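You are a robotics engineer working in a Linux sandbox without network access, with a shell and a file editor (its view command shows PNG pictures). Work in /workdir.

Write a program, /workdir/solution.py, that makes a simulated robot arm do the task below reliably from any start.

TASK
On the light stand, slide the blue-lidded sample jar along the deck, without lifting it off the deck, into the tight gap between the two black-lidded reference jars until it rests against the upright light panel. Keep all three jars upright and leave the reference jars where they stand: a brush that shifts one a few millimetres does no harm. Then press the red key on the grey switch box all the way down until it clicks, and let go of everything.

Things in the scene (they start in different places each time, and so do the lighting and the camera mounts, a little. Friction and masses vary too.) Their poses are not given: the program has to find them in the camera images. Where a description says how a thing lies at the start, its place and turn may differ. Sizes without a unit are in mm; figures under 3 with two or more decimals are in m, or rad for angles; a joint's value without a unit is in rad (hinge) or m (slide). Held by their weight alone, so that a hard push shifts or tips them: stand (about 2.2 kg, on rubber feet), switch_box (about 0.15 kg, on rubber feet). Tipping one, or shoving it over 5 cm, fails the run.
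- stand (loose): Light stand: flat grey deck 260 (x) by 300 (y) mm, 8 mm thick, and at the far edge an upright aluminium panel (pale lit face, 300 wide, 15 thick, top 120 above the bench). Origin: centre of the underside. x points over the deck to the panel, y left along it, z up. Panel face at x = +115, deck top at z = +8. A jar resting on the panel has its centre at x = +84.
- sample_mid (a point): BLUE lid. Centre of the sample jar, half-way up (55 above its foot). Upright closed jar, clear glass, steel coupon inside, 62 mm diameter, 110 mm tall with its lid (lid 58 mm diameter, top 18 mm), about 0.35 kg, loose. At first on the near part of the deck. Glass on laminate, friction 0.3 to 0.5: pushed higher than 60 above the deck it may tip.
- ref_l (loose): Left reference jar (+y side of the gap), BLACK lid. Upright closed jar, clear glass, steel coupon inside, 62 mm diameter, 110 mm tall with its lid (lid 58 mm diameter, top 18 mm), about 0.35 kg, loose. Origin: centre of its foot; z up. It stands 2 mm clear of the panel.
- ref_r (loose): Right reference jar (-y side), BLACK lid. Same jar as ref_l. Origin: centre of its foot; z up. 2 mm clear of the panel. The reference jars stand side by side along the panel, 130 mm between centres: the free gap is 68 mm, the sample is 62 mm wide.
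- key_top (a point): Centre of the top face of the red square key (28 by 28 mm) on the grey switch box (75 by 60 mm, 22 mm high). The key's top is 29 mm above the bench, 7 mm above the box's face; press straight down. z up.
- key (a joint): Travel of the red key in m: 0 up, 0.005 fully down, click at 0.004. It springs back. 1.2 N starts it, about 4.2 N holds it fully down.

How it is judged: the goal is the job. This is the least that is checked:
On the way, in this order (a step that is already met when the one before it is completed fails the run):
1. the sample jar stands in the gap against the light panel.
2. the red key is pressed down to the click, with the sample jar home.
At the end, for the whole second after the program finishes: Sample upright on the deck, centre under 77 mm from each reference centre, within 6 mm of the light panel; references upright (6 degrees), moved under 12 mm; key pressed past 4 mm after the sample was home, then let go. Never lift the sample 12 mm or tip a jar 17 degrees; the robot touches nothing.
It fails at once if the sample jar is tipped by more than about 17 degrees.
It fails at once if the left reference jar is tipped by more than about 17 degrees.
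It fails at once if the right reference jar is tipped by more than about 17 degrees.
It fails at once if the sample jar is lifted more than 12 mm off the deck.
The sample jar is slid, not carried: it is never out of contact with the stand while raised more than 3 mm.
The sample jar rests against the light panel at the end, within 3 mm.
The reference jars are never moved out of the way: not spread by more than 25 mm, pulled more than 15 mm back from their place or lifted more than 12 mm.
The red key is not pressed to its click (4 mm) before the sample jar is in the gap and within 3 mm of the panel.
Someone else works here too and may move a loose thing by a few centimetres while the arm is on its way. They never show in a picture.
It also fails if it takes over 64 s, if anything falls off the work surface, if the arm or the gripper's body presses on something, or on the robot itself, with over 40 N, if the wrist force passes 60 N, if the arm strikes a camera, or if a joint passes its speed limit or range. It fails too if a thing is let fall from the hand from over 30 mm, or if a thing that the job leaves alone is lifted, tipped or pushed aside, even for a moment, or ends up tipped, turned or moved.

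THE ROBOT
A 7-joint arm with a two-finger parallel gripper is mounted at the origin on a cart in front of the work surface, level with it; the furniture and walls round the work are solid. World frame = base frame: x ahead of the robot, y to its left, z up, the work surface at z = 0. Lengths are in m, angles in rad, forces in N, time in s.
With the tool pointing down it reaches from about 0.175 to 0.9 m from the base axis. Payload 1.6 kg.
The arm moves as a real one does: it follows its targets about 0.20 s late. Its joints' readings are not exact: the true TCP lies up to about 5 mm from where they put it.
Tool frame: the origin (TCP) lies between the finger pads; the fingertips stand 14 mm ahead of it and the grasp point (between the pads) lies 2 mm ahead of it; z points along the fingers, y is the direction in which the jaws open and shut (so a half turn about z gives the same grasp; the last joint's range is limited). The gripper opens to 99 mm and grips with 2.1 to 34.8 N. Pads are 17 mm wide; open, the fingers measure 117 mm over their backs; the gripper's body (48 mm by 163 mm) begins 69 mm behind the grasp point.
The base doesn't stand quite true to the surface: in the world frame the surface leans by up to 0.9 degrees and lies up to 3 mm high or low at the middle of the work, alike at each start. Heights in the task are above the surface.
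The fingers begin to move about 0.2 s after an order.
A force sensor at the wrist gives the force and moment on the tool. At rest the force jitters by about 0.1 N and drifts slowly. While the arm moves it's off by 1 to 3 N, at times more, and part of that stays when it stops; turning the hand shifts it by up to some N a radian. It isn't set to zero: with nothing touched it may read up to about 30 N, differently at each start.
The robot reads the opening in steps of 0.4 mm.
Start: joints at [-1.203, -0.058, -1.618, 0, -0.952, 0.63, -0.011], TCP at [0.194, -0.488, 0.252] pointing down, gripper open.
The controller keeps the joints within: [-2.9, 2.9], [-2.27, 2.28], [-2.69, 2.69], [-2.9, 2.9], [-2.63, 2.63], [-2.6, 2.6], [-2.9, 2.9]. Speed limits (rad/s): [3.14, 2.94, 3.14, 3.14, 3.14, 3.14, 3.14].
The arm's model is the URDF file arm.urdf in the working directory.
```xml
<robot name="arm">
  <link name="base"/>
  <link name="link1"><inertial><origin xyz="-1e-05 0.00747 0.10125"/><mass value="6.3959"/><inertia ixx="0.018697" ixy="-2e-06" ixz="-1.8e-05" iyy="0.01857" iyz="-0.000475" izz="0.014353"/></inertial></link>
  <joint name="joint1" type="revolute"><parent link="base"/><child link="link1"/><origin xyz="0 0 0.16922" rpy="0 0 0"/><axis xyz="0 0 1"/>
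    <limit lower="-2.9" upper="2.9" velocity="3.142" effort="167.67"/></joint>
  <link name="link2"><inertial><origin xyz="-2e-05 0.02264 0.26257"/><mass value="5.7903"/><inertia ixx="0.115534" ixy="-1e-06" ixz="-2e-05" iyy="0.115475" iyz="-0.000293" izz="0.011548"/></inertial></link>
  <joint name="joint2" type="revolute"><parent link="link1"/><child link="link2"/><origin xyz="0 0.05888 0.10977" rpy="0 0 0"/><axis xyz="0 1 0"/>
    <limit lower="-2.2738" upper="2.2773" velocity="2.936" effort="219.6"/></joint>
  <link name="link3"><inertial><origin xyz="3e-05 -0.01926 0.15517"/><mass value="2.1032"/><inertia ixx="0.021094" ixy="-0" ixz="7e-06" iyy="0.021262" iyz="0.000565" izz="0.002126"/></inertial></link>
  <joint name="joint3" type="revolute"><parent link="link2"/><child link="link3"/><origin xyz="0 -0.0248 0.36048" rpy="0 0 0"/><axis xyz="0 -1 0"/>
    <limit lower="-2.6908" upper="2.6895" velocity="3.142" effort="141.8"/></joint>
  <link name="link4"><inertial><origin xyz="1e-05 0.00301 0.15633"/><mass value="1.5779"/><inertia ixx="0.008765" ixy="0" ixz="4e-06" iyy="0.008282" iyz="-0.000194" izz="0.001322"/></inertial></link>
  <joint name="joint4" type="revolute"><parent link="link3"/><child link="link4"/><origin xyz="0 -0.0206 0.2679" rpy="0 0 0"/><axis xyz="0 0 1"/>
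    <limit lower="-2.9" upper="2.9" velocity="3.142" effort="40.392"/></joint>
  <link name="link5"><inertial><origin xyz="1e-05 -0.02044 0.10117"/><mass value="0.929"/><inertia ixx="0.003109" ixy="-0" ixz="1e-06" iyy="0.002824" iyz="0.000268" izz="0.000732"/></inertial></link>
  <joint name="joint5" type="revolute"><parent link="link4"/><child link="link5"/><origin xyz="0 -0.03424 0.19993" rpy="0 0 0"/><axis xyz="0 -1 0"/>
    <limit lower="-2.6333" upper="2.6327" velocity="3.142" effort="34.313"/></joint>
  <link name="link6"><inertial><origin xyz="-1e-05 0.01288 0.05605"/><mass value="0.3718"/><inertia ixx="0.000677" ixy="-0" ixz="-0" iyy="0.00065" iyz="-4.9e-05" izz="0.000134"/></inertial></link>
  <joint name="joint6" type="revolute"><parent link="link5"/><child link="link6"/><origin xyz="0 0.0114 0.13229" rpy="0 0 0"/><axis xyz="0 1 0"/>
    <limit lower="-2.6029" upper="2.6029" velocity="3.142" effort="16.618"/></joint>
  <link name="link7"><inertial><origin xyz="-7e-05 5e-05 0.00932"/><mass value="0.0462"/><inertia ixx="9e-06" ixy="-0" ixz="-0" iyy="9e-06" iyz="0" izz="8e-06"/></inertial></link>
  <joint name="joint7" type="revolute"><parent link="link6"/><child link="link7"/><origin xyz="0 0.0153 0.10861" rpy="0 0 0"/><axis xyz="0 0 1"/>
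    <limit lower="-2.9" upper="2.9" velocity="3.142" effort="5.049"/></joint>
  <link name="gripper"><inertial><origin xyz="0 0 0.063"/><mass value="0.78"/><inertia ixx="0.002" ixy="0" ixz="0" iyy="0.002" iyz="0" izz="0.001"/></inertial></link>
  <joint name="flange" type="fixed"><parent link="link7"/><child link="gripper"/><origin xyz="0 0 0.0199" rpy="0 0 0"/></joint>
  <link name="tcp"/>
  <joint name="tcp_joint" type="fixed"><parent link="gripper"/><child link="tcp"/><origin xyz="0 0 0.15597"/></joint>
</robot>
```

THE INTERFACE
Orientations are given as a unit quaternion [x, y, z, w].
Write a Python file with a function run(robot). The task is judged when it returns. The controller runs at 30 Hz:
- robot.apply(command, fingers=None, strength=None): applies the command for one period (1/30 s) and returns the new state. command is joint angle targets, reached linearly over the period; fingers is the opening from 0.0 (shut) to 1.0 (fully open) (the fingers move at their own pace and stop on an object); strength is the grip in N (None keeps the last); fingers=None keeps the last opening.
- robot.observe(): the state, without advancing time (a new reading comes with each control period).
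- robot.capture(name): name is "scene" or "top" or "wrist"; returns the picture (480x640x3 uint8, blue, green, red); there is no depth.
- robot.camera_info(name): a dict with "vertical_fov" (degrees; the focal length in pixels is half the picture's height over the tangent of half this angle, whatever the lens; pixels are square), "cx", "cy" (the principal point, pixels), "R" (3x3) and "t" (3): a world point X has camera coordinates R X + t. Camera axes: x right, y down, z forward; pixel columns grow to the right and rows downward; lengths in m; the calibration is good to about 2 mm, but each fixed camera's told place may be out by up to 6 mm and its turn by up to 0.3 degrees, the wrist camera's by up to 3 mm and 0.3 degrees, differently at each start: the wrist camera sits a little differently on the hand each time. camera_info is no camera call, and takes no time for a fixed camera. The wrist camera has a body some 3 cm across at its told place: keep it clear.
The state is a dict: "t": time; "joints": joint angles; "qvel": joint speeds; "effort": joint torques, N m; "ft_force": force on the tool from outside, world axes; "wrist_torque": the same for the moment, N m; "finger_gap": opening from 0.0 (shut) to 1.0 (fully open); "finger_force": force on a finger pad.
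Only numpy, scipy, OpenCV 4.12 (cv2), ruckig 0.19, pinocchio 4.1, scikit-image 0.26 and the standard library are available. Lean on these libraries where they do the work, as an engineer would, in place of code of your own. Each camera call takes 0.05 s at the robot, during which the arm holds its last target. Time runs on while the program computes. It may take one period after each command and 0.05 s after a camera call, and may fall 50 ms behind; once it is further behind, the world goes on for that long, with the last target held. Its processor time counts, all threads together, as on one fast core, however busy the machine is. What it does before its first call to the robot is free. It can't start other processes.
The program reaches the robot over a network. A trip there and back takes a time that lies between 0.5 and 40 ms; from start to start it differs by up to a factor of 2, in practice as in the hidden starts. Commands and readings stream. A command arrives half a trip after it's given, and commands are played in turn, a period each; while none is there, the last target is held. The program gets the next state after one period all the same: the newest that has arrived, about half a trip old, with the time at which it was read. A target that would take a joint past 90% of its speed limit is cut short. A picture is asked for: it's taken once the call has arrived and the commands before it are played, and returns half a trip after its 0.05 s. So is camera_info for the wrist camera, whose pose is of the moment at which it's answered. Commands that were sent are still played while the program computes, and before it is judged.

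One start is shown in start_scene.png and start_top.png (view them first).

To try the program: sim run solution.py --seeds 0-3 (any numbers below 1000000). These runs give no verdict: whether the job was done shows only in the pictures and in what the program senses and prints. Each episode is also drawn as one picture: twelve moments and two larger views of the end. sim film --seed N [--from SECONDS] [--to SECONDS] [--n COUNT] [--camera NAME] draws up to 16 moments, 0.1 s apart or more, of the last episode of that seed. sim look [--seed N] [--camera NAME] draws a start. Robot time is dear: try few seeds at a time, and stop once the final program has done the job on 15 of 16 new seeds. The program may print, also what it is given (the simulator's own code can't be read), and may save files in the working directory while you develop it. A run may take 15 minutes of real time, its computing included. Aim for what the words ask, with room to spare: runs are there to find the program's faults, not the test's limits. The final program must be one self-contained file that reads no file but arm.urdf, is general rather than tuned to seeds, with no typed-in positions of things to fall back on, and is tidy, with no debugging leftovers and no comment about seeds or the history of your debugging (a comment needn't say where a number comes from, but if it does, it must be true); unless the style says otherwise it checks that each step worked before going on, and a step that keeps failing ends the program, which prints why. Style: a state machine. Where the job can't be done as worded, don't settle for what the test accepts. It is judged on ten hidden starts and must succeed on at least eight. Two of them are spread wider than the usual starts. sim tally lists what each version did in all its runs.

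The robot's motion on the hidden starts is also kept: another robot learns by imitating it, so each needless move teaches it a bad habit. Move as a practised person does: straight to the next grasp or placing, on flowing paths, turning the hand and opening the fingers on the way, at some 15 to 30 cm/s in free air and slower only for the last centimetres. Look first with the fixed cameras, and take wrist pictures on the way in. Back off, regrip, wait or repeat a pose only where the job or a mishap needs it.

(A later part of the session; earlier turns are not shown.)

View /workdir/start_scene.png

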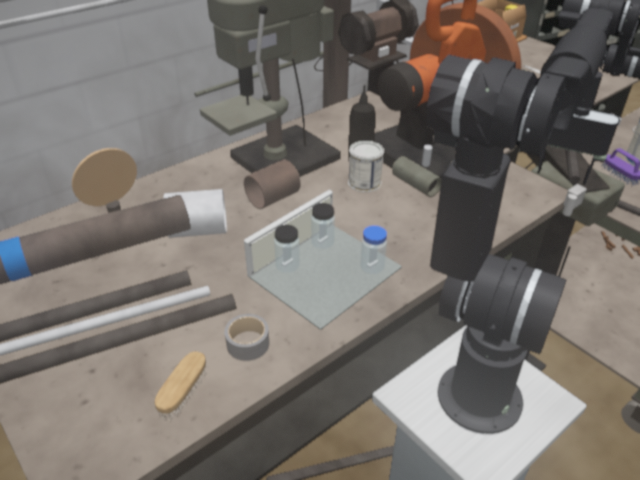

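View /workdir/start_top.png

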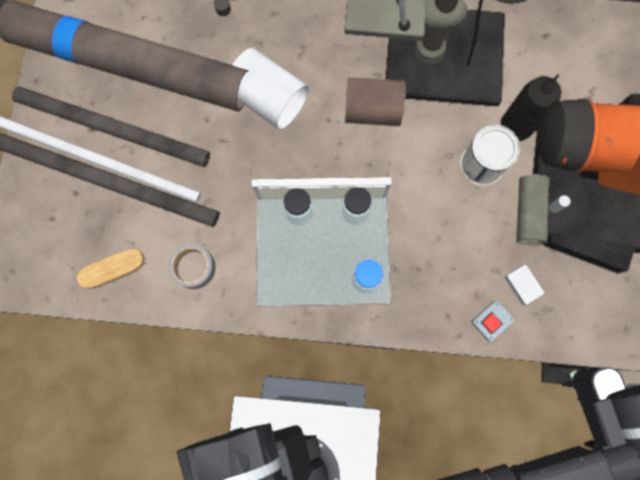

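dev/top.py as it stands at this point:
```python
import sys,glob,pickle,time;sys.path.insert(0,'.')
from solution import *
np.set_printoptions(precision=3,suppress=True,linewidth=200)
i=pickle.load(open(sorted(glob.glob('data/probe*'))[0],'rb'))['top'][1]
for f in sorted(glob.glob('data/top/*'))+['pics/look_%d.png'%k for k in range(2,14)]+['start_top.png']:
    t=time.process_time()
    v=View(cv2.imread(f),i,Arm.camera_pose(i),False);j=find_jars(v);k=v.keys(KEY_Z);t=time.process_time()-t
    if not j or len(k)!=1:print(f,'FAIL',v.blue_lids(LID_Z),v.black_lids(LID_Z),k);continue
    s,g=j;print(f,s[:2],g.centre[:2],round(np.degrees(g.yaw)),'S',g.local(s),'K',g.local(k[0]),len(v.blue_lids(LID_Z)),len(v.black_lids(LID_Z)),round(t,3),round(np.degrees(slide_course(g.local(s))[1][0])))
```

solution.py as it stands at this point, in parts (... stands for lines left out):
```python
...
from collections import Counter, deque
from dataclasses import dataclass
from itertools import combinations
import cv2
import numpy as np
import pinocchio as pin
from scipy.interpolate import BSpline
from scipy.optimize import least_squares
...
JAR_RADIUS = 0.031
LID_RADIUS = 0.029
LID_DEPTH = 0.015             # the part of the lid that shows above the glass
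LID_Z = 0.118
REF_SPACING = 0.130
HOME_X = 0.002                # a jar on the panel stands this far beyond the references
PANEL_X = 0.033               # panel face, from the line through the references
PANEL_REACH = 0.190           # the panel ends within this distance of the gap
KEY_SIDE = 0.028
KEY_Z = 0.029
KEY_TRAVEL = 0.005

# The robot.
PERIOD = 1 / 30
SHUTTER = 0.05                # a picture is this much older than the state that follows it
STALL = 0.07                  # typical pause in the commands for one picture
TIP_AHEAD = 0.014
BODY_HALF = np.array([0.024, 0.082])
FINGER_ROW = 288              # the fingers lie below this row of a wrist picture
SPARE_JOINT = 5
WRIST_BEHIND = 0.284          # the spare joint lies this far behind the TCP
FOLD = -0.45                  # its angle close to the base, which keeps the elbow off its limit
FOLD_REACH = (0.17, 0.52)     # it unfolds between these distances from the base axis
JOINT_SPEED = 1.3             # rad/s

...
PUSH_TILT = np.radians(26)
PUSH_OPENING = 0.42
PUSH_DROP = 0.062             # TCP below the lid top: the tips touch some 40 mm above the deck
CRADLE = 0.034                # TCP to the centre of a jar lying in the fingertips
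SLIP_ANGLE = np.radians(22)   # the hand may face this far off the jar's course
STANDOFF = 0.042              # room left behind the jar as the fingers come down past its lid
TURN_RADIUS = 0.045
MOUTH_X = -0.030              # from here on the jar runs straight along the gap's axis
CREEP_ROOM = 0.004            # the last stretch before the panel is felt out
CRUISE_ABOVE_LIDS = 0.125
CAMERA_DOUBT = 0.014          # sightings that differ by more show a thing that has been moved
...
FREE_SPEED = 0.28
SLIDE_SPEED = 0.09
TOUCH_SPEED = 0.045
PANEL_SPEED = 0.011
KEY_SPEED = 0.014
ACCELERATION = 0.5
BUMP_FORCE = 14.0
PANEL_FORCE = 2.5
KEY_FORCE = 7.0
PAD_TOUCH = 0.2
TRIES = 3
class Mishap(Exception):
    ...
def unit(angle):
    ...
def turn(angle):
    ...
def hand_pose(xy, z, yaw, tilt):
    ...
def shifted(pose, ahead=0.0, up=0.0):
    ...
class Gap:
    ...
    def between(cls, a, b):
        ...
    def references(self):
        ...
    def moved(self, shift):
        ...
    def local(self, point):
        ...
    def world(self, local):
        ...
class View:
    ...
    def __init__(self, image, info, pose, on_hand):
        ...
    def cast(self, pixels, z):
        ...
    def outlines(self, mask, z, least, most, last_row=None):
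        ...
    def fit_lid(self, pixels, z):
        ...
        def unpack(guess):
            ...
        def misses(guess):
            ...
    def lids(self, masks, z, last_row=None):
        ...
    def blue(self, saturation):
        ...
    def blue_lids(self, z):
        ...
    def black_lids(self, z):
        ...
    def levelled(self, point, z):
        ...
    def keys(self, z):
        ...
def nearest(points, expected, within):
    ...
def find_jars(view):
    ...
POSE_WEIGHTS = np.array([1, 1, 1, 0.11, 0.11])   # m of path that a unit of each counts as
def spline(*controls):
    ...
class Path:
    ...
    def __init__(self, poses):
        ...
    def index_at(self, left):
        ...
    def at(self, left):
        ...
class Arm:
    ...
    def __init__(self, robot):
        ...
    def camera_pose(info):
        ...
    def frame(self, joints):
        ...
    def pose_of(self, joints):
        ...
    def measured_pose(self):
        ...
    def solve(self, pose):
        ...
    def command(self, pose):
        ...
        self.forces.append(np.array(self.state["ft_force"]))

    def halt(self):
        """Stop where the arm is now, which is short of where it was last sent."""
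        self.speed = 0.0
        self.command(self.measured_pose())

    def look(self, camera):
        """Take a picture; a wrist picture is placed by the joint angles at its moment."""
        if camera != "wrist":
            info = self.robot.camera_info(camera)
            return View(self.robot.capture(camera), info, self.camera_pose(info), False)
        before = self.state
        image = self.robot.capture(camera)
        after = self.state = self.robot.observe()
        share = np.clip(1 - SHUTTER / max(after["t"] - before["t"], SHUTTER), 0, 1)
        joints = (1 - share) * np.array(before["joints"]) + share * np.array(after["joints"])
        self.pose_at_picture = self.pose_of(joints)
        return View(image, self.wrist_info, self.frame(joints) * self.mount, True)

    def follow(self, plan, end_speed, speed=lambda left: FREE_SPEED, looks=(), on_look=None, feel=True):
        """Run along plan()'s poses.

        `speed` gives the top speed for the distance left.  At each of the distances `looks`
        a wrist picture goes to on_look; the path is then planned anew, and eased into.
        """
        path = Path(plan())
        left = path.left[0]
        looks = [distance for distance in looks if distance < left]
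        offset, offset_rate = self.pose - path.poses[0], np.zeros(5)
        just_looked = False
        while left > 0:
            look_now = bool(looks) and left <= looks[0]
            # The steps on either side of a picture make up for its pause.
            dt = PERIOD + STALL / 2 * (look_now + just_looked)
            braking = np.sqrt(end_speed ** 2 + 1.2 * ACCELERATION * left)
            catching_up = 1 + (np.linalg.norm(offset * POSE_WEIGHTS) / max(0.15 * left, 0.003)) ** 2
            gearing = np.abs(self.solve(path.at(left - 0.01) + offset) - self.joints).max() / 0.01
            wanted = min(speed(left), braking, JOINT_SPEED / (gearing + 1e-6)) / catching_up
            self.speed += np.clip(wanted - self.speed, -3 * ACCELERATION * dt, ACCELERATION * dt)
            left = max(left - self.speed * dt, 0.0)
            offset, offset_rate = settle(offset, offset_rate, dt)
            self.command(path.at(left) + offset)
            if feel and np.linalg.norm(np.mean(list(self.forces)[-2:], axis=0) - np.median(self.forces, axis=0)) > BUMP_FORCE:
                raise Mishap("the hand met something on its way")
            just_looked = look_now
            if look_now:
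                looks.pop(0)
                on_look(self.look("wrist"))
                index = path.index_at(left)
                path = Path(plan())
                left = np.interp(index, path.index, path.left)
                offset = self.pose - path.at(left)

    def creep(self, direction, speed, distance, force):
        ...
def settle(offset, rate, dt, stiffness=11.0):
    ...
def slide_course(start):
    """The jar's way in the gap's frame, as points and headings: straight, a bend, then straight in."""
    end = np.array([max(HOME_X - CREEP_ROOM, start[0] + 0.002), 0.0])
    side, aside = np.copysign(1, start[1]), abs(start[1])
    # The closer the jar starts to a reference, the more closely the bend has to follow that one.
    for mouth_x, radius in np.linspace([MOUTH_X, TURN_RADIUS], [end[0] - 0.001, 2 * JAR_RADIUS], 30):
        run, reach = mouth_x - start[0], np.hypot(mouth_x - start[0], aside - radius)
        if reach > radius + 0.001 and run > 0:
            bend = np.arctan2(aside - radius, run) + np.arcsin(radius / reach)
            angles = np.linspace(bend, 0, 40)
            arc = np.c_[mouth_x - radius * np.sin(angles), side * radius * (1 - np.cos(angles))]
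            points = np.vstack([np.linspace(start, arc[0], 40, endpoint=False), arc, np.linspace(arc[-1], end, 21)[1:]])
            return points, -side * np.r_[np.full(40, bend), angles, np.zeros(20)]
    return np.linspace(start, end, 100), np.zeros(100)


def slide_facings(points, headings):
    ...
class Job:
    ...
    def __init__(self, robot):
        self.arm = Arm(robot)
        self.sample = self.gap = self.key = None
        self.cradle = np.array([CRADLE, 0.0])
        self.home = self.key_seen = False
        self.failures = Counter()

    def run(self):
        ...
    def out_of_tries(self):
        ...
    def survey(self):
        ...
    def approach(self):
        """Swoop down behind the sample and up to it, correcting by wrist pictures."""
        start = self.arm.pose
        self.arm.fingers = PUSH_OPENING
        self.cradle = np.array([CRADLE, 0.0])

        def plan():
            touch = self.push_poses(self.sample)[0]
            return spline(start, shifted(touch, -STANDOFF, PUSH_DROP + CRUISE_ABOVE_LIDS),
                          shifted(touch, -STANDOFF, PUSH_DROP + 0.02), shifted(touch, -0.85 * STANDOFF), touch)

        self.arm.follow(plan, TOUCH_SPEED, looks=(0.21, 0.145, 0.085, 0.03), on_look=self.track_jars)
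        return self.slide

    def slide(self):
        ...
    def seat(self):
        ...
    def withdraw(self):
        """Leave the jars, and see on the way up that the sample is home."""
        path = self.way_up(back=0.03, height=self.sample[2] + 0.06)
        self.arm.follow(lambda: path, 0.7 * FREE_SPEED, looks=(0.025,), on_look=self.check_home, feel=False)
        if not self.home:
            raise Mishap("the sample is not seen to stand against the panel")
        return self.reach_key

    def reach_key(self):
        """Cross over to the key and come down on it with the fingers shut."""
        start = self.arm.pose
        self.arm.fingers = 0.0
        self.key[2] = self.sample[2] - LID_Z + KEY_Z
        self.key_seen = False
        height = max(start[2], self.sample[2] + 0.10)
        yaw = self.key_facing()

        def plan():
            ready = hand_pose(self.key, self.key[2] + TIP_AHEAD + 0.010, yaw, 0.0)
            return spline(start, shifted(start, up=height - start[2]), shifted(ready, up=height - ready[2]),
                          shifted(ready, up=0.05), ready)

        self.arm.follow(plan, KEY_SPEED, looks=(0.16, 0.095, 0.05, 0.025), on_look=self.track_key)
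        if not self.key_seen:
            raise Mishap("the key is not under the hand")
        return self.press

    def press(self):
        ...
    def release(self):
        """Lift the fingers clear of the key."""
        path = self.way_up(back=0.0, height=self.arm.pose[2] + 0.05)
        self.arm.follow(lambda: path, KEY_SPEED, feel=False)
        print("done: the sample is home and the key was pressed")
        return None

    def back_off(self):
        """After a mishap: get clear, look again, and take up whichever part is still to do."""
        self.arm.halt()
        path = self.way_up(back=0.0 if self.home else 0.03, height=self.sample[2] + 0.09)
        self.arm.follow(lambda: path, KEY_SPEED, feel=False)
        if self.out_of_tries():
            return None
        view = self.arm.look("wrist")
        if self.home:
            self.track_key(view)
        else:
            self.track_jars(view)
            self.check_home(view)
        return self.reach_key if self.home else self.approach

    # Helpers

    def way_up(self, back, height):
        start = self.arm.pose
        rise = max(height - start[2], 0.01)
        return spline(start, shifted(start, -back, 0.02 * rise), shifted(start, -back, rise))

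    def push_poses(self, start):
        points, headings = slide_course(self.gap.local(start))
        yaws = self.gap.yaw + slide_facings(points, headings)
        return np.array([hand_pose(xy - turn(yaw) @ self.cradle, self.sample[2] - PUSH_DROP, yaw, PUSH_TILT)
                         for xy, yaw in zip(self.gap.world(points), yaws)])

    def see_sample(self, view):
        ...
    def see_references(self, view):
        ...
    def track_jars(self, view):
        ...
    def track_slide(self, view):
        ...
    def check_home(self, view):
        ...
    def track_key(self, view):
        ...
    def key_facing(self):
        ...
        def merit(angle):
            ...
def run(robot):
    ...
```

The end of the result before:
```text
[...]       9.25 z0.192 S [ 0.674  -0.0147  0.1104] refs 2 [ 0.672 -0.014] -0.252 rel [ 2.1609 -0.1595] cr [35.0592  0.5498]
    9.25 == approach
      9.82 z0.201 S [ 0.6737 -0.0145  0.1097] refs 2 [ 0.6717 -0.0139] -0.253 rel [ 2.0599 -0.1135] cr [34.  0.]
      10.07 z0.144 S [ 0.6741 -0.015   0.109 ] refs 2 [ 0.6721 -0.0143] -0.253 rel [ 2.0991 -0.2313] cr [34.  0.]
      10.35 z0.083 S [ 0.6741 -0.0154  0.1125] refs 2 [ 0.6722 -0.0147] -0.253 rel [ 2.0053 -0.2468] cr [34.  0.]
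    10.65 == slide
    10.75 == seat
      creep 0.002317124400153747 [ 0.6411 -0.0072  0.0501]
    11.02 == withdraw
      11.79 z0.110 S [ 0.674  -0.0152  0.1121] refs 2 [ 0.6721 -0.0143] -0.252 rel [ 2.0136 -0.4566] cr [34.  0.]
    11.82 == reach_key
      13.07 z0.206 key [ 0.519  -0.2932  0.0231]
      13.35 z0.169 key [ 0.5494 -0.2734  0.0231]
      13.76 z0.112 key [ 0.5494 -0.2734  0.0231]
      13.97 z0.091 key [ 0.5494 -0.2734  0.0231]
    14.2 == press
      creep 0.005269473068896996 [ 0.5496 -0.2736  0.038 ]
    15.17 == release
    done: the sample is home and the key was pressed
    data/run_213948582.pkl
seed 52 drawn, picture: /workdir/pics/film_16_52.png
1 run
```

```bash
cd /workdir; python3 dev/show.py data/run_213948582.pkl; cp /tmp/p.png /tmp/p52.png; python3 dev/show.py data/run_213909674.pkl
```

View /tmp/m.png

View /tmp/p52.png

View /workdir/pics/film_16_52.png

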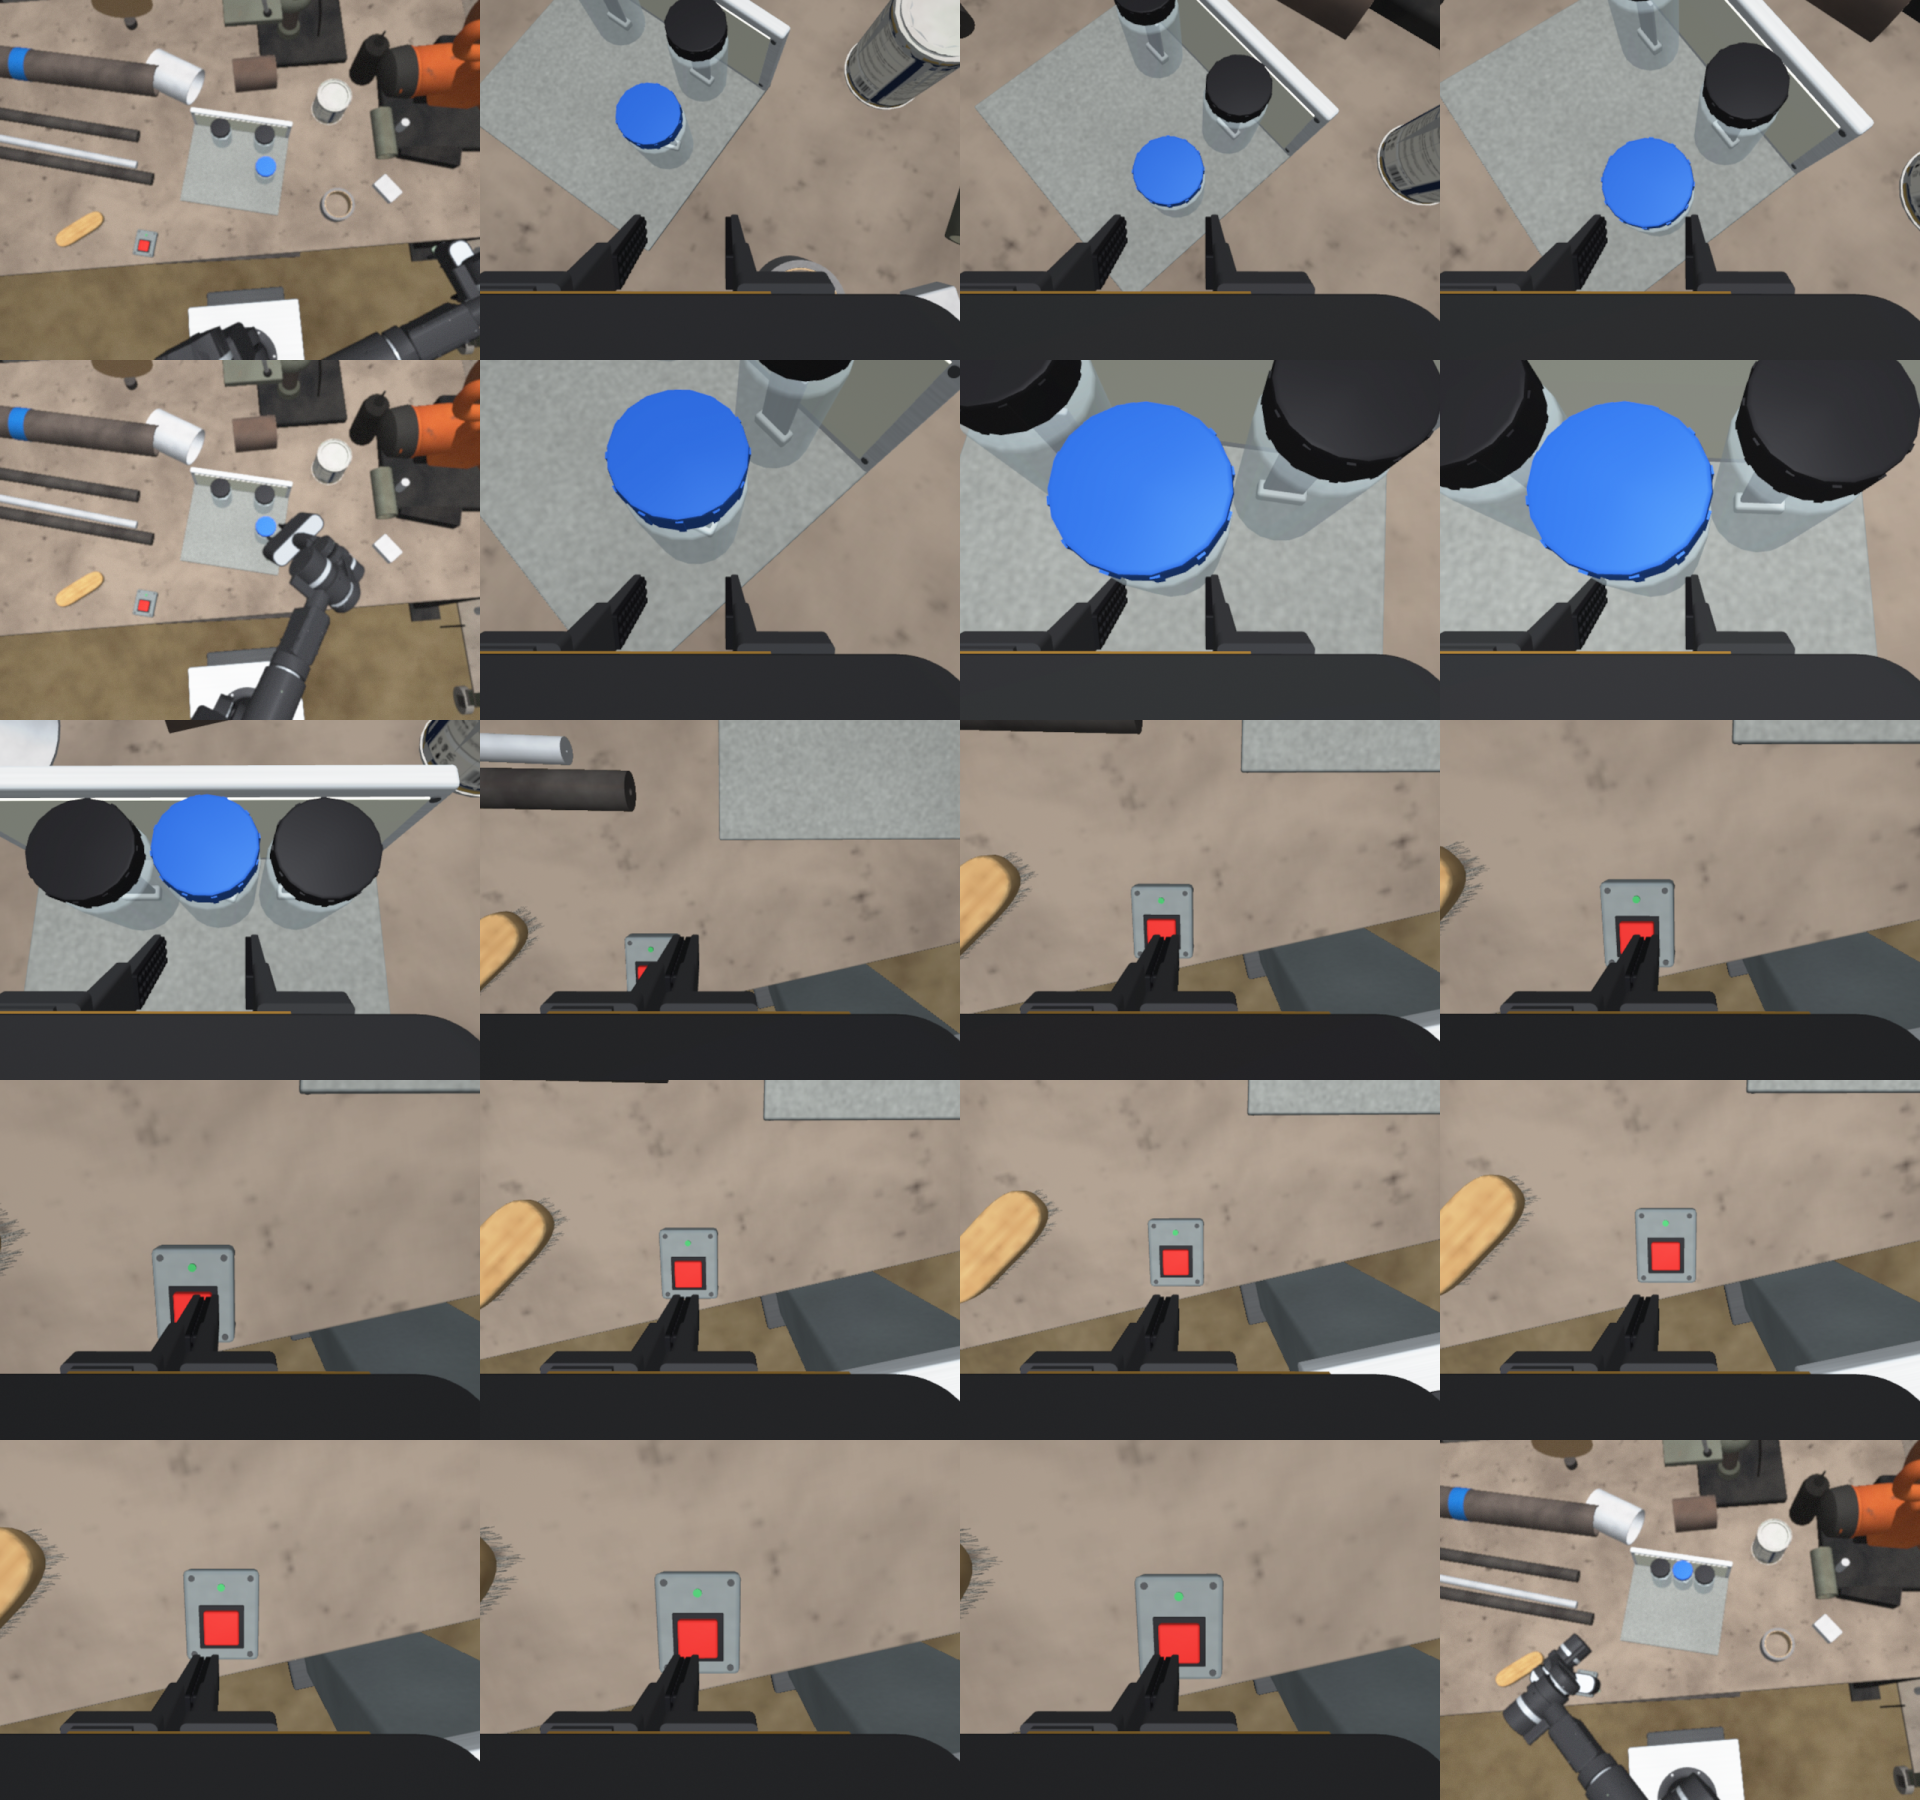

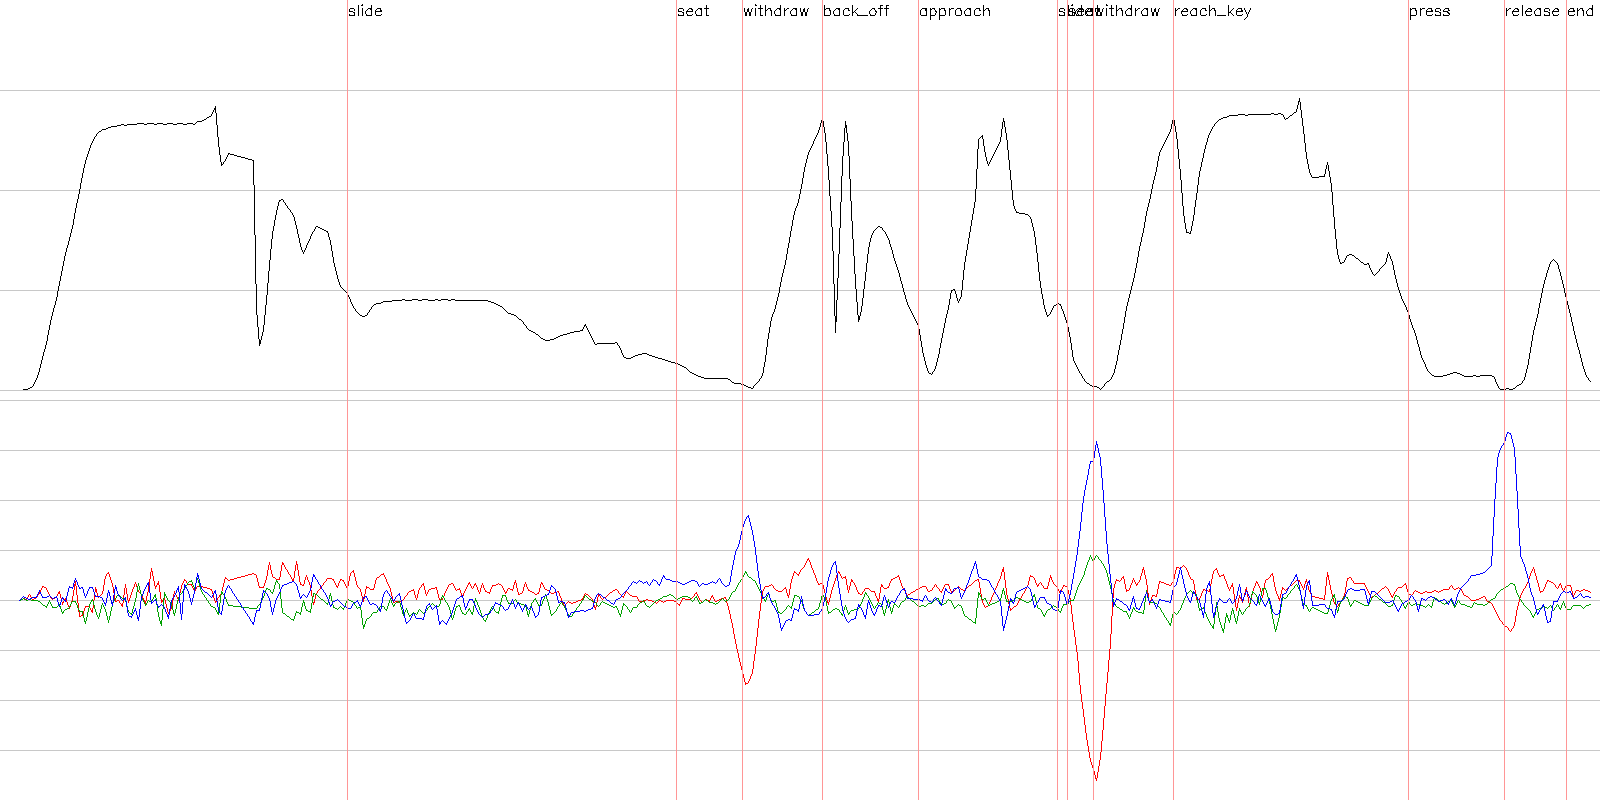

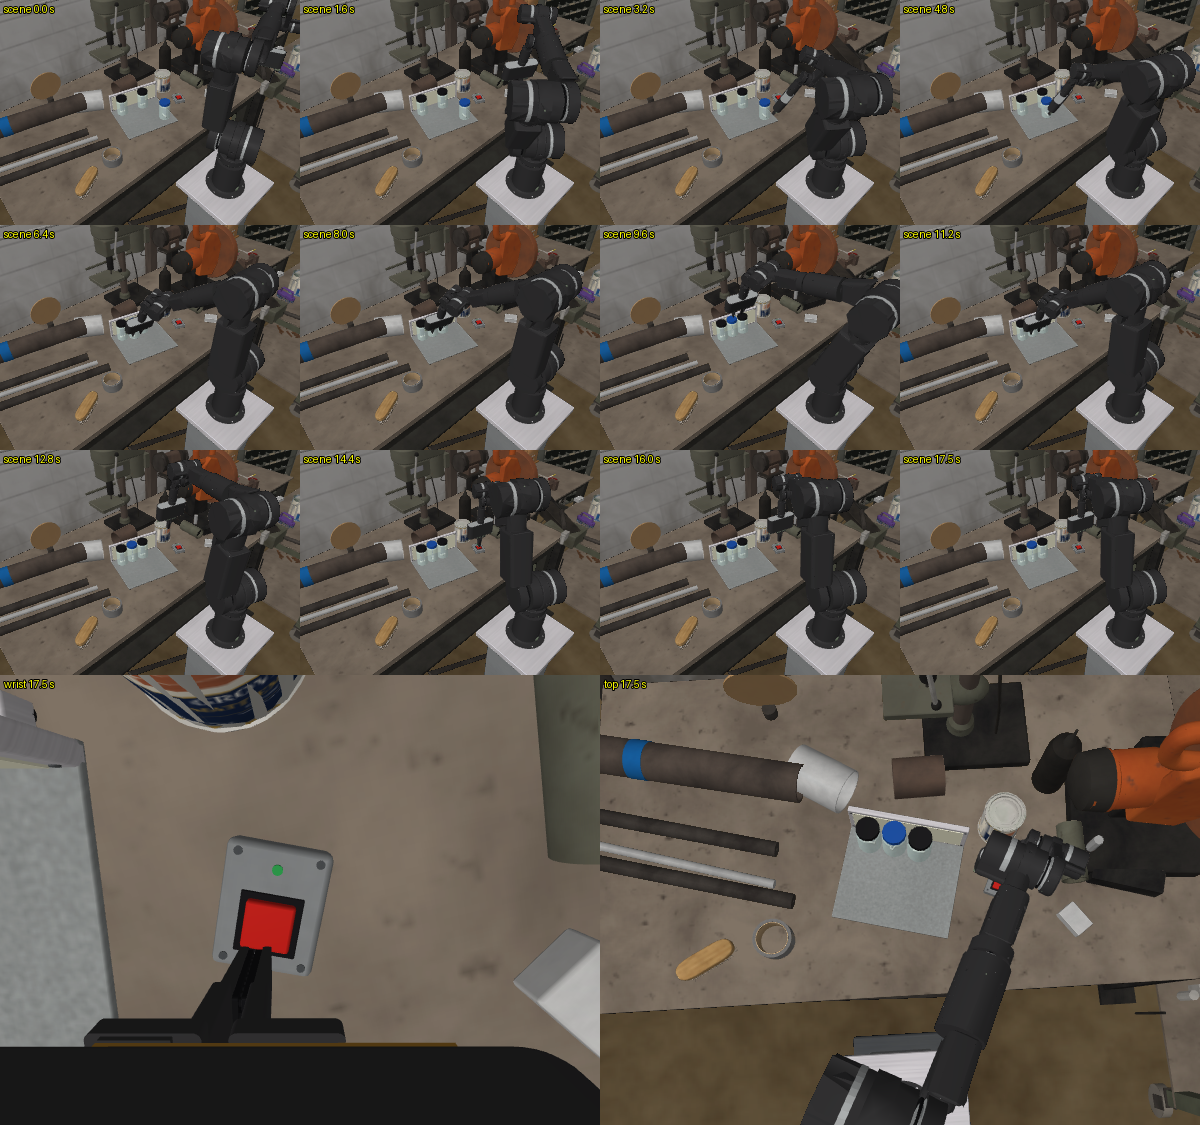

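```bash
cd /workdir; cat > dev/tm.py <<'E'
import sys,glob,pickle;sys.path.insert(0,'.')
from solution import *
np.set_printoptions(precision=4,suppress=True,linewidth=200)
for f in sorted(glob.glob('data/run_*')):
    log,pics,info=pickle.load(open(f,'rb'))
    class R:
        def camera_info(s,n):return info[n]
        def observe(s):return pics[0][2]
    arm=Arm(R());W=[p for p in pics if p[0]=='wrist' and p[4]=='approach'][:4]
    def S(p,sh):
        v=View(p[1],info['wrist'],arm.frame(p[2]['joints']*(1-sh)+p[3]['joints']*sh)*arm.mount,True);return v.levelled(v.blue_lids(.118)[0],.117)[:2]
    ref=S(W[2],.25);o=[]
    for p in W[:2]:
        a,b=S(p,0),S(p,1);sh=(ref-a)@(b-a)/((b-a)@(b-a));T=p[3]['t']-p[2]['t'];o+=[T,sh*T,T-sh*T]
    print(np.array(o))
E
python3 dev/tm.py
```

```text
[0.0666 0.013  0.0536 0.075  0.0199 0.0551]
[0.0666 0.0115 0.0551 0.075  0.0171 0.0579]
[0.075  0.0233 0.0517 0.0833 0.0299 0.0534]
[0.0666 0.0121 0.0545 0.0667 0.0166 0.0501]
[0.0667 0.0153 0.0514 0.075  0.0275 0.0475]
[0.0834 0.0163 0.0671 0.075  0.02   0.055 ]
[0.075  0.0225 0.0525 0.0833 0.0299 0.0534]
[0.075  0.0086 0.0664 0.0667 0.0153 0.0514]
[0.0833 0.0267 0.0566 0.075  0.0341 0.0409]
[0.0833 0.0152 0.0681 0.0833 0.0215 0.0618]
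[0.0667 0.0146 0.0521 0.075  0.0282 0.0468]
[0.0833 0.0191 0.0642 0.0834 0.0267 0.0567]
[0.075  0.0262 0.0488 0.075  0.031  0.044 ]
```

```bash
cd /workdir; python3 - <<'E'
s=open('solution.py').read()
def rep(a,b):
    global s
    assert s.count(a)==1,a
    s=s.replace(a,b)
def between(a,b,new):
    global s
    i=s.index(a);j=s.index(b,i);s=s[:i]+new+s[j:]
rep('SHUTTER = 0.05                # a picture is this','SHUTTER = 0.055               # a picture is about this')
rep('FINGER_ROW = 288','FINGER_ROW = 270')
rep('''    end = np.array([max(HOME_X - CREEP_ROOM, start[0] + 0.002), 0.0])
''','''    end = np.array([HOME_X - CREEP_ROOM, 0.0])
    start = np.array([min(start[0], end[0] - 0.01), start[1]])   # even a jar nearly home is met slowly
''')
rep('''        self.cradle = np.array([CRADLE, 0.0])

        def plan''','''
        def plan''')
rep('''            if feel and np.linalg.norm(np.mean(list(self.forces)[-2:], axis=0) - np.median(self.forces, axis=0)) > BUMP_FORCE:
''','''            if feel and self.bumped():
                self.halt()
''')
rep('''    def look(self''','''    def bumped(self):
        change = (self.forces[-1] + self.forces[-2]) / 2 - np.median(self.forces, axis=0)
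        return np.linalg.norm(change) > BUMP_FORCE

    def look(self''')
rep('''        path = self.way_up(back=0.03, height=self.sample[2] + 0.06)
''','''        start = self.arm.pose
        path = spline(start, shifted(start, -0.03), shifted(start, -0.03, PUSH_DROP + 0.06))
''')
rep('''        """Cross over to the key and come down on it with the fingers shut."""
        start = self.arm.pose
        self.arm.fingers = 0.0
''','''        """Cross over to the key and come down on it, a little from behind so that it stays in view."""
        start = self.arm.pose
        self.arm.fingers = PUSH_OPENING
''')
rep('''shifted(ready, up=height - ready[2]),
                          shifted(ready, up=0.05), ready)

        self.arm.follow(plan, KEY_SPEED, looks=(0.16, 0.095, 0.05, 0.025), on_look=self.track_key)
''','''shifted(ready, -0.02, height - ready[2]),
                          shifted(ready, up=0.05), ready)

        def on_look(view):
            self.track_key(view)
            if self.arm.pose[2] < self.key[2] + 0.14:
                self.arm.fingers = 0.0

        self.arm.follow(plan, KEY_SPEED, looks=(0.16, 0.095, 0.05, 0.025), on_look=on_look)
''')
rep('''        path = self.way_up(back=0.0, height=self.arm.pose[2] + 0.05)
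''','''        path = np.array([self.arm.pose, shifted(self.arm.pose, up=0.05)])
''')
rep('''        self.arm.halt()
        path = self.way_up(back=0.0 if self.home else 0.03, height=self.sample[2] + 0.09)
''','''        start = self.arm.pose
        rise = max(self.sample[2] + 0.09 - start[2], 0.03)
        path = spline(start, shifted(start, 0.0 if self.home else -0.02, 0.03), shifted(start, -0.03, rise))
        self.arm.speed = 0.0
''')
rep('''        if self.home:
            self.track_key(view)
''','''        if self.home:
            self.track_key(view if view.keys(self.key[2]) else self.arm.look("scene"))
''')
between('    def way_up','    def push_poses','')
open('solution.py','w').write(s)
E
python3 dev/dry.py;python3 dev/top.py | grep -c FAIL; sim run dev/injA.py --seeds 28; sim run dev/injC.py --seeds 40; sim run dev/wrap.py --seeds 31,41
```

```text
t_app t_slide t_all vmax vsm q3 q2 q7 slip clear yaw
[[ 2.17  1.1   5.7   1.36  1.    2.09  0.24  0.44  0.55 65.03  0.  ]
 [ 2.4   1.67  6.97  1.67  1.07  2.27  0.39  0.73  9.82 65.03  0.67]
 [ 2.82  2.43  7.83  1.88  1.3   2.38  0.54  1.33 26.42 65.03 24.71]
 [ 3.44  3.2   9.2   2.4   1.56  2.46  0.69  2.02 28.06 65.03 65.31]
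 [ 4.37  3.73 11.    2.71  1.77  2.62  1.07  2.43 29.67 65.03 86.42]]
0
seed 28: ran (13.72 s, 0.11 s of it while the program computed)
  peaks (forces smoothed over 0.04 s; joint_speed as a share of its limit): {'wrist_N': 20.45, 'joint_speed': 0.42}
  printed:
    0.01 == survey
      fixed picture top
      find_jars (array([ 0.5566, -0.0687,  0.118 ]), Gap(centre=array([ 0.6363, -0.0301,  0.118 ]), yaw=np.float64(-0.23173079972577534)))
    survey [ 0.5566 -0.0687  0.118 ] [ 0.6363 -0.0301  0.118 ] -0.232 rel [-0.0687 -0.0559] key [0.3558 0.2555 0.029 ]
    0.01 == approach
      2.24 z0.227 S [ 0.5599 -0.0708  0.1156] refs 1 [ 0.6408 -0.0343] -0.232 rel [-70.3484 -54.072 ] cr [34.  0.]
      2.48 z0.208 S [ 0.5581 -0.0708  0.1152] refs 2 [ 0.6401 -0.0337] -0.245 rel [-70.5408 -55.8367] cr [34.  0.]
      2.72 z0.155 S [ 0.5283 -0.0899  0.1175] refs 1 [ 0.6399 -0.0329] -0.245 rel [-94.4455 -82.4117] cr [34.  0.]
      fixed picture top
      find_jars (array([ 0.5265, -0.0888,  0.118 ]), Gap(centre=array([ 0.6362, -0.0302,  0.118 ]), yaw=np.float64(-0.23296915724500306)))
      3.38 z0.083 S [ 0.5291 -0.0903  0.1177] refs 0 [ 0.6388 -0.0317] -0.233 rel [-93.2789 -82.3857] cr [34.  0.]
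    3.61 == slide
      5.52 z0.055 S [ 0.5951 -0.0229  0.1169] refs 1 [ 0.6396 -0.0333] -0.233 rel [-45.693   -0.1363] cr [37.1064  1.4715]
      5.85 z0.055 S [ 0.6106 -0.0234  0.1167] refs 2 [ 0.6404 -0.0333] -0.241 rel [-31.3255   2.5254] cr [37.1259  1.7621]
    6.45 == seat
      creep 0.008497208281074808 [ 0.6065 -0.0271  0.0543]
    7.18 == withdraw
      7.96 z0.115 S [ 0.6431 -0.0342  0.1146] refs 2 [ 0.641  -0.0333] -0.24 rel [ 2.2004 -0.4264] cr [37.1259  1.7621]
    7.99 == reach_key
      9.39 z0.206 key [0.359  0.2529 0.0256]
      9.63 z0.176 key [0.359  0.2529 0.0256]
      9.83 z0.131 key [0.3571 0.2541 0.0256]
      10.01 z0.097 key [0.3367 0.2791 0.0256]
    10.64 == press
      creep 0.005198813747776643 [0.3368 0.2788 0.0432]
    11.38 == release
    done: the sample is home and the key was pressed
    data/run_214040103.pkl
seed 28 drawn, picture: /workdir/pics/film_17_28.png
1 run
seed 40: ran (18.42 s, 0.25 s of it while the program computed)
  peaks (forces smoothed over 0.04 s; joint_speed as a share of its limit): {'wrist_N': 18.88, 'joint_speed': 0.55}
  printed:
    0.02 == survey
      fixed picture top
      find_jars (array([ 0.3837, -0.077 ,  0.118 ]), Gap(centre=array([ 0.5835, -0.0306,  0.118 ]), yaw=np.float64(-0.22146321168443744)))
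    survey [ 0.3837 -0.077   0.118 ] [ 0.5835 -0.0306  0.118 ] -0.221 rel [-0.1847 -0.0891] key [ 0.3276 -0.3677  0.029 ]
    0.02 == approach
      2.01 z0.228 S [ 0.3982 -0.062   0.1071] refs 0 [ 0.5835 -0.0306] -0.221 rel [-173.8736  -71.3669] cr [34.  0.]
      fixed picture top
      find_jars (array([ 0.3838, -0.0769,  0.118 ]), Gap(centre=array([ 0.5835, -0.0306,  0.118 ]), yaw=np.float64(-0.2215793942125388)))
      2.48 z0.200 S [ 0.4151 -0.096   0.1103] refs 0 [ 0.5979 -0.0157] -0.222 rel [-160.6798 -118.5535] cr [34.  0.]
      fixed picture top
      find_jars (array([ 0.4037, -0.1069,  0.118 ]), Gap(centre=array([ 0.5835, -0.0306,  0.118 ]), yaw=np.float64(-0.2215156710811833)))
      3.08 z0.128 S [ 0.4137 -0.0967  0.1139] refs 0 [ 0.5934 -0.0203] -0.222 rel [-158.5958 -113.948 ] cr [34.  0.]
      3.42 z0.082 S [ 0.4132 -0.0967  0.1157] refs 0 [ 0.5929 -0.0204] -0.222 rel [-158.5958 -113.948 ] cr [34.  0.]
    3.69 == slide
      5.93 z0.054 S [ 0.5479 -0.0127  0.1154] refs 1 [ 0.5935 -0.0187] -0.222 rel [-45.8443  -4.1639] cr [36.4771  2.1251]
      6.28 z0.054 S [ 0.565  -0.012   0.1153] refs 1 [ 0.594  -0.0188] -0.222 rel [-29.7548   0.2873] cr [36.457   2.3144]
    6.84 == seat
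      creep 0.008619420734475636 [ 0.5607 -0.0139  0.0528]
    7.61 == withdraw
      8.38 z0.111 S [ 0.5966 -0.0191  0.1153] refs 2 [ 0.5941 -0.0183] -0.224 rel [ 2.632  -0.2192] cr [36.457   2.3144]
    withdraw: the sample is not seen to stand against the panel
    8.42 == back_off
      9.09 z0.201 S [ 0.5964 -0.0186  0.1128] refs 2 [ 0.5941 -0.0178] -0.223 rel [ 2.3869 -0.2689] cr [36.457   2.3144]
      9.09 z0.201 S [ 0.5964 -0.0186  0.1128] refs 2 [ 0.5941 -0.0178] -0.223 rel [ 2.3869 -0.2692] cr [36.457   2.3144]
    9.09 == approach
      9.63 z0.202 S [ 0.5966 -0.0186  0.1115] refs 2 [ 0.5943 -0.0179] -0.223 rel [ 2.4837 -0.2326] cr [36.457   2.3144]
      9.88 z0.150 S [ 0.5968 -0.0191  0.1122] refs 2 [ 0.5943 -0.0182] -0.224 rel [ 2.6529 -0.2333] cr [36.457   2.3144]
      10.15 z0.086 S [ 0.597  -0.0196  0.1136] refs 2 [ 0.5947 -0.0186] -0.227 rel [ 2.4182 -0.397 ] cr [36.457   2.3144]
    10.38 == slide
    10.78 == seat
      creep 0.0008446128826790078 [ 0.5607 -0.0134  0.0511]
    11.48 == withdraw
      12.26 z0.109 S [ 0.5965 -0.0192  0.1156] refs 2 [ 0.594  -0.0183] -0.224 rel [ 2.6595 -0.2803] cr [36.457   2.3144]
    12.29 == reach_key
      13.87 z0.206 key [ 0.3377 -0.3599  0.0266]
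      14.18 z0.172 key [ 0.3688 -0.3394  0.0266]
      14.58 z0.113 key [ 0.3688 -0.3394  0.0266]
      14.79 z0.094 key [ 0.3688 -0.3394  0.0266]
    15.03 == press
      creep 0.005388392827509109 [ 0.3689 -0.3395  0.0401]
    16.06 == release
    done: the sample is home and the key was pressed
    data/run_214060172.pkl
seed 40 drawn, picture: /workdir/pics/film_18_40.png
1 run
seed 31: ran (11.75 s, 0.06 s of it while the program computed)
  peaks (forces smoothed over 0.04 s; joint_speed as a share of its limit): {'wrist_N': 17.67, 'joint_speed': 0.3}
  printed:
    0.01 == survey
    survey [ 0.4638 -0.1941  0.118 ] [ 0.6016 -0.1584  0.118 ] -0.016 rel [-0.1372 -0.0379] key [ 0.4218 -0.3452  0.029 ]
    0.01 == approach
      1.74 z0.229 S [ 0.4631 -0.1973  0.1171] refs 0 [ 0.6009 -0.1616] -0.016 rel [-137.2036  -37.9443] cr [34.  0.]
      1.98 z0.208 S [ 0.4624 -0.1968  0.1173] refs 2 [ 0.6016 -0.1634] -0.029 rel [-138.1287  -37.4292] cr [34.  0.]
      2.18 z0.158 S [ 0.4634 -0.1959  0.1171] refs 0 [ 0.6025 -0.1626] -0.029 rel [-138.1287  -37.4292] cr [34.  0.]
      2.48 z0.090 S [ 0.463  -0.196   0.1197] refs 0 [ 0.6021 -0.1626] -0.029 rel [-138.1287  -37.4292] cr [34.  0.]
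    2.75 == slide
      4.05 z0.057 S [ 0.5514 -0.1678  0.1182] refs 1 [ 0.6011 -0.1607] -0.029 rel [-49.4574  -8.512 ] cr [36.9686 -2.2605]
      4.45 z0.057 S [ 0.5718 -0.1613  0.1179] refs 2 [ 0.6012 -0.1602] -0.028 rel [-29.304   -1.8805] cr [36.9303 -2.2079]
    5.02 == seat
      creep 0.008467505537608111 [ 0.5669 -0.157   0.0557]
    5.72 == withdraw
      6.49 z0.116 S [ 0.6035 -0.1602  0.1157] refs 1 [ 0.601  -0.1596] -0.028 rel [ 2.4912 -0.582 ] cr [36.9303 -2.2079]
    6.53 == reach_key
      7.46 z0.212 key [ 0.4218 -0.3452  0.0267]
      7.69 z0.183 key [ 0.4216 -0.3473  0.0267]
      7.93 z0.126 key [ 0.4216 -0.3473  0.0267]
      8.07 z0.100 key [ 0.4216 -0.3473  0.0267]
    8.3 == press
      creep 0.005220018907282187 [ 0.4217 -0.3474  0.0394]
    9.4 == release
    done: the sample is home and the key was pressed
    data/run_214074667.pkl
seed 41: ran (13.03 s, 0.07 s of it while the program computed)
  peaks (forces smoothed over 0.04 s; joint_speed as a share of its limit): {'wrist_N': 18.5, 'joint_speed': 0.35}
  printed:
    0.01 == survey
    survey [ 0.5506 -0.1251  0.118 ] [ 0.6533 -0.0167  0.118 ] 0.162 rel [-0.1188 -0.0904] key [0.3973 0.3147 0.029 ]
    0.01 == approach
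      2.12 z0.227 S [ 0.558  -0.1242  0.1171] refs 0 [ 0.6607 -0.0158] 0.162 rel [-118.8081  -90.4396] cr [34.  0.]
      2.35 z0.208 S [ 0.5569 -0.1239  0.1172] refs 1 [ 0.6611 -0.0166] 0.162 rel [-120.096   -89.1874] cr [34.  0.]
      2.59 z0.153 S [ 0.5572 -0.1231  0.1196] refs 0 [ 0.6614 -0.0157] 0.162 rel [-120.096   -89.1874] cr [34.  0.]
      2.89 z0.088 S [ 0.5574 -0.1231  0.1202] refs 0 [ 0.6616 -0.0157] 0.162 rel [-120.096   -89.1874] cr [34.  0.]
    3.09 == slide
      4.9 z0.057 S [ 0.6166 -0.0261  0.1195] refs 1 [ 0.6596 -0.0146] 0.162 rel [-44.2516  -4.4713] cr [36.0123 -0.0352]
      5.27 z0.057 S [ 0.6305 -0.0191  0.1192] refs 2 [ 0.6602 -0.0142] 0.152 rel [-30.1338  -0.3781] cr [36.0234  0.0708]
    5.87 == seat
      creep 0.008263174694551179 [ 0.627  -0.0192  0.0568]
    6.57 == withdraw
      7.33 z0.115 S [ 0.6624 -0.0137  0.117 ] refs 2 [ 0.6602 -0.014 ] 0.155 rel [ 2.1813 -0.0469] cr [36.0234  0.0708]
    7.37 == reach_key
      8.88 z0.208 key [0.4013 0.3165 0.028 ]
      9.11 z0.183 key [0.4013 0.3165 0.028 ]
      9.34 z0.131 key [0.4013 0.3165 0.028 ]
      9.48 z0.103 key [0.4013 0.3165 0.028 ]
    9.72 == press
      creep 0.004922959780828878 [0.4016 0.3168 0.0426]
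    10.68 == release
    done: the sample is home and the key was pressed
    data/run_214075338.pkl
seed 31 drawn, picture: /workdir/pics/film_20_31.png
seed 41 drawn, picture: /workdir/pics/film_20_41.png
2 run
```

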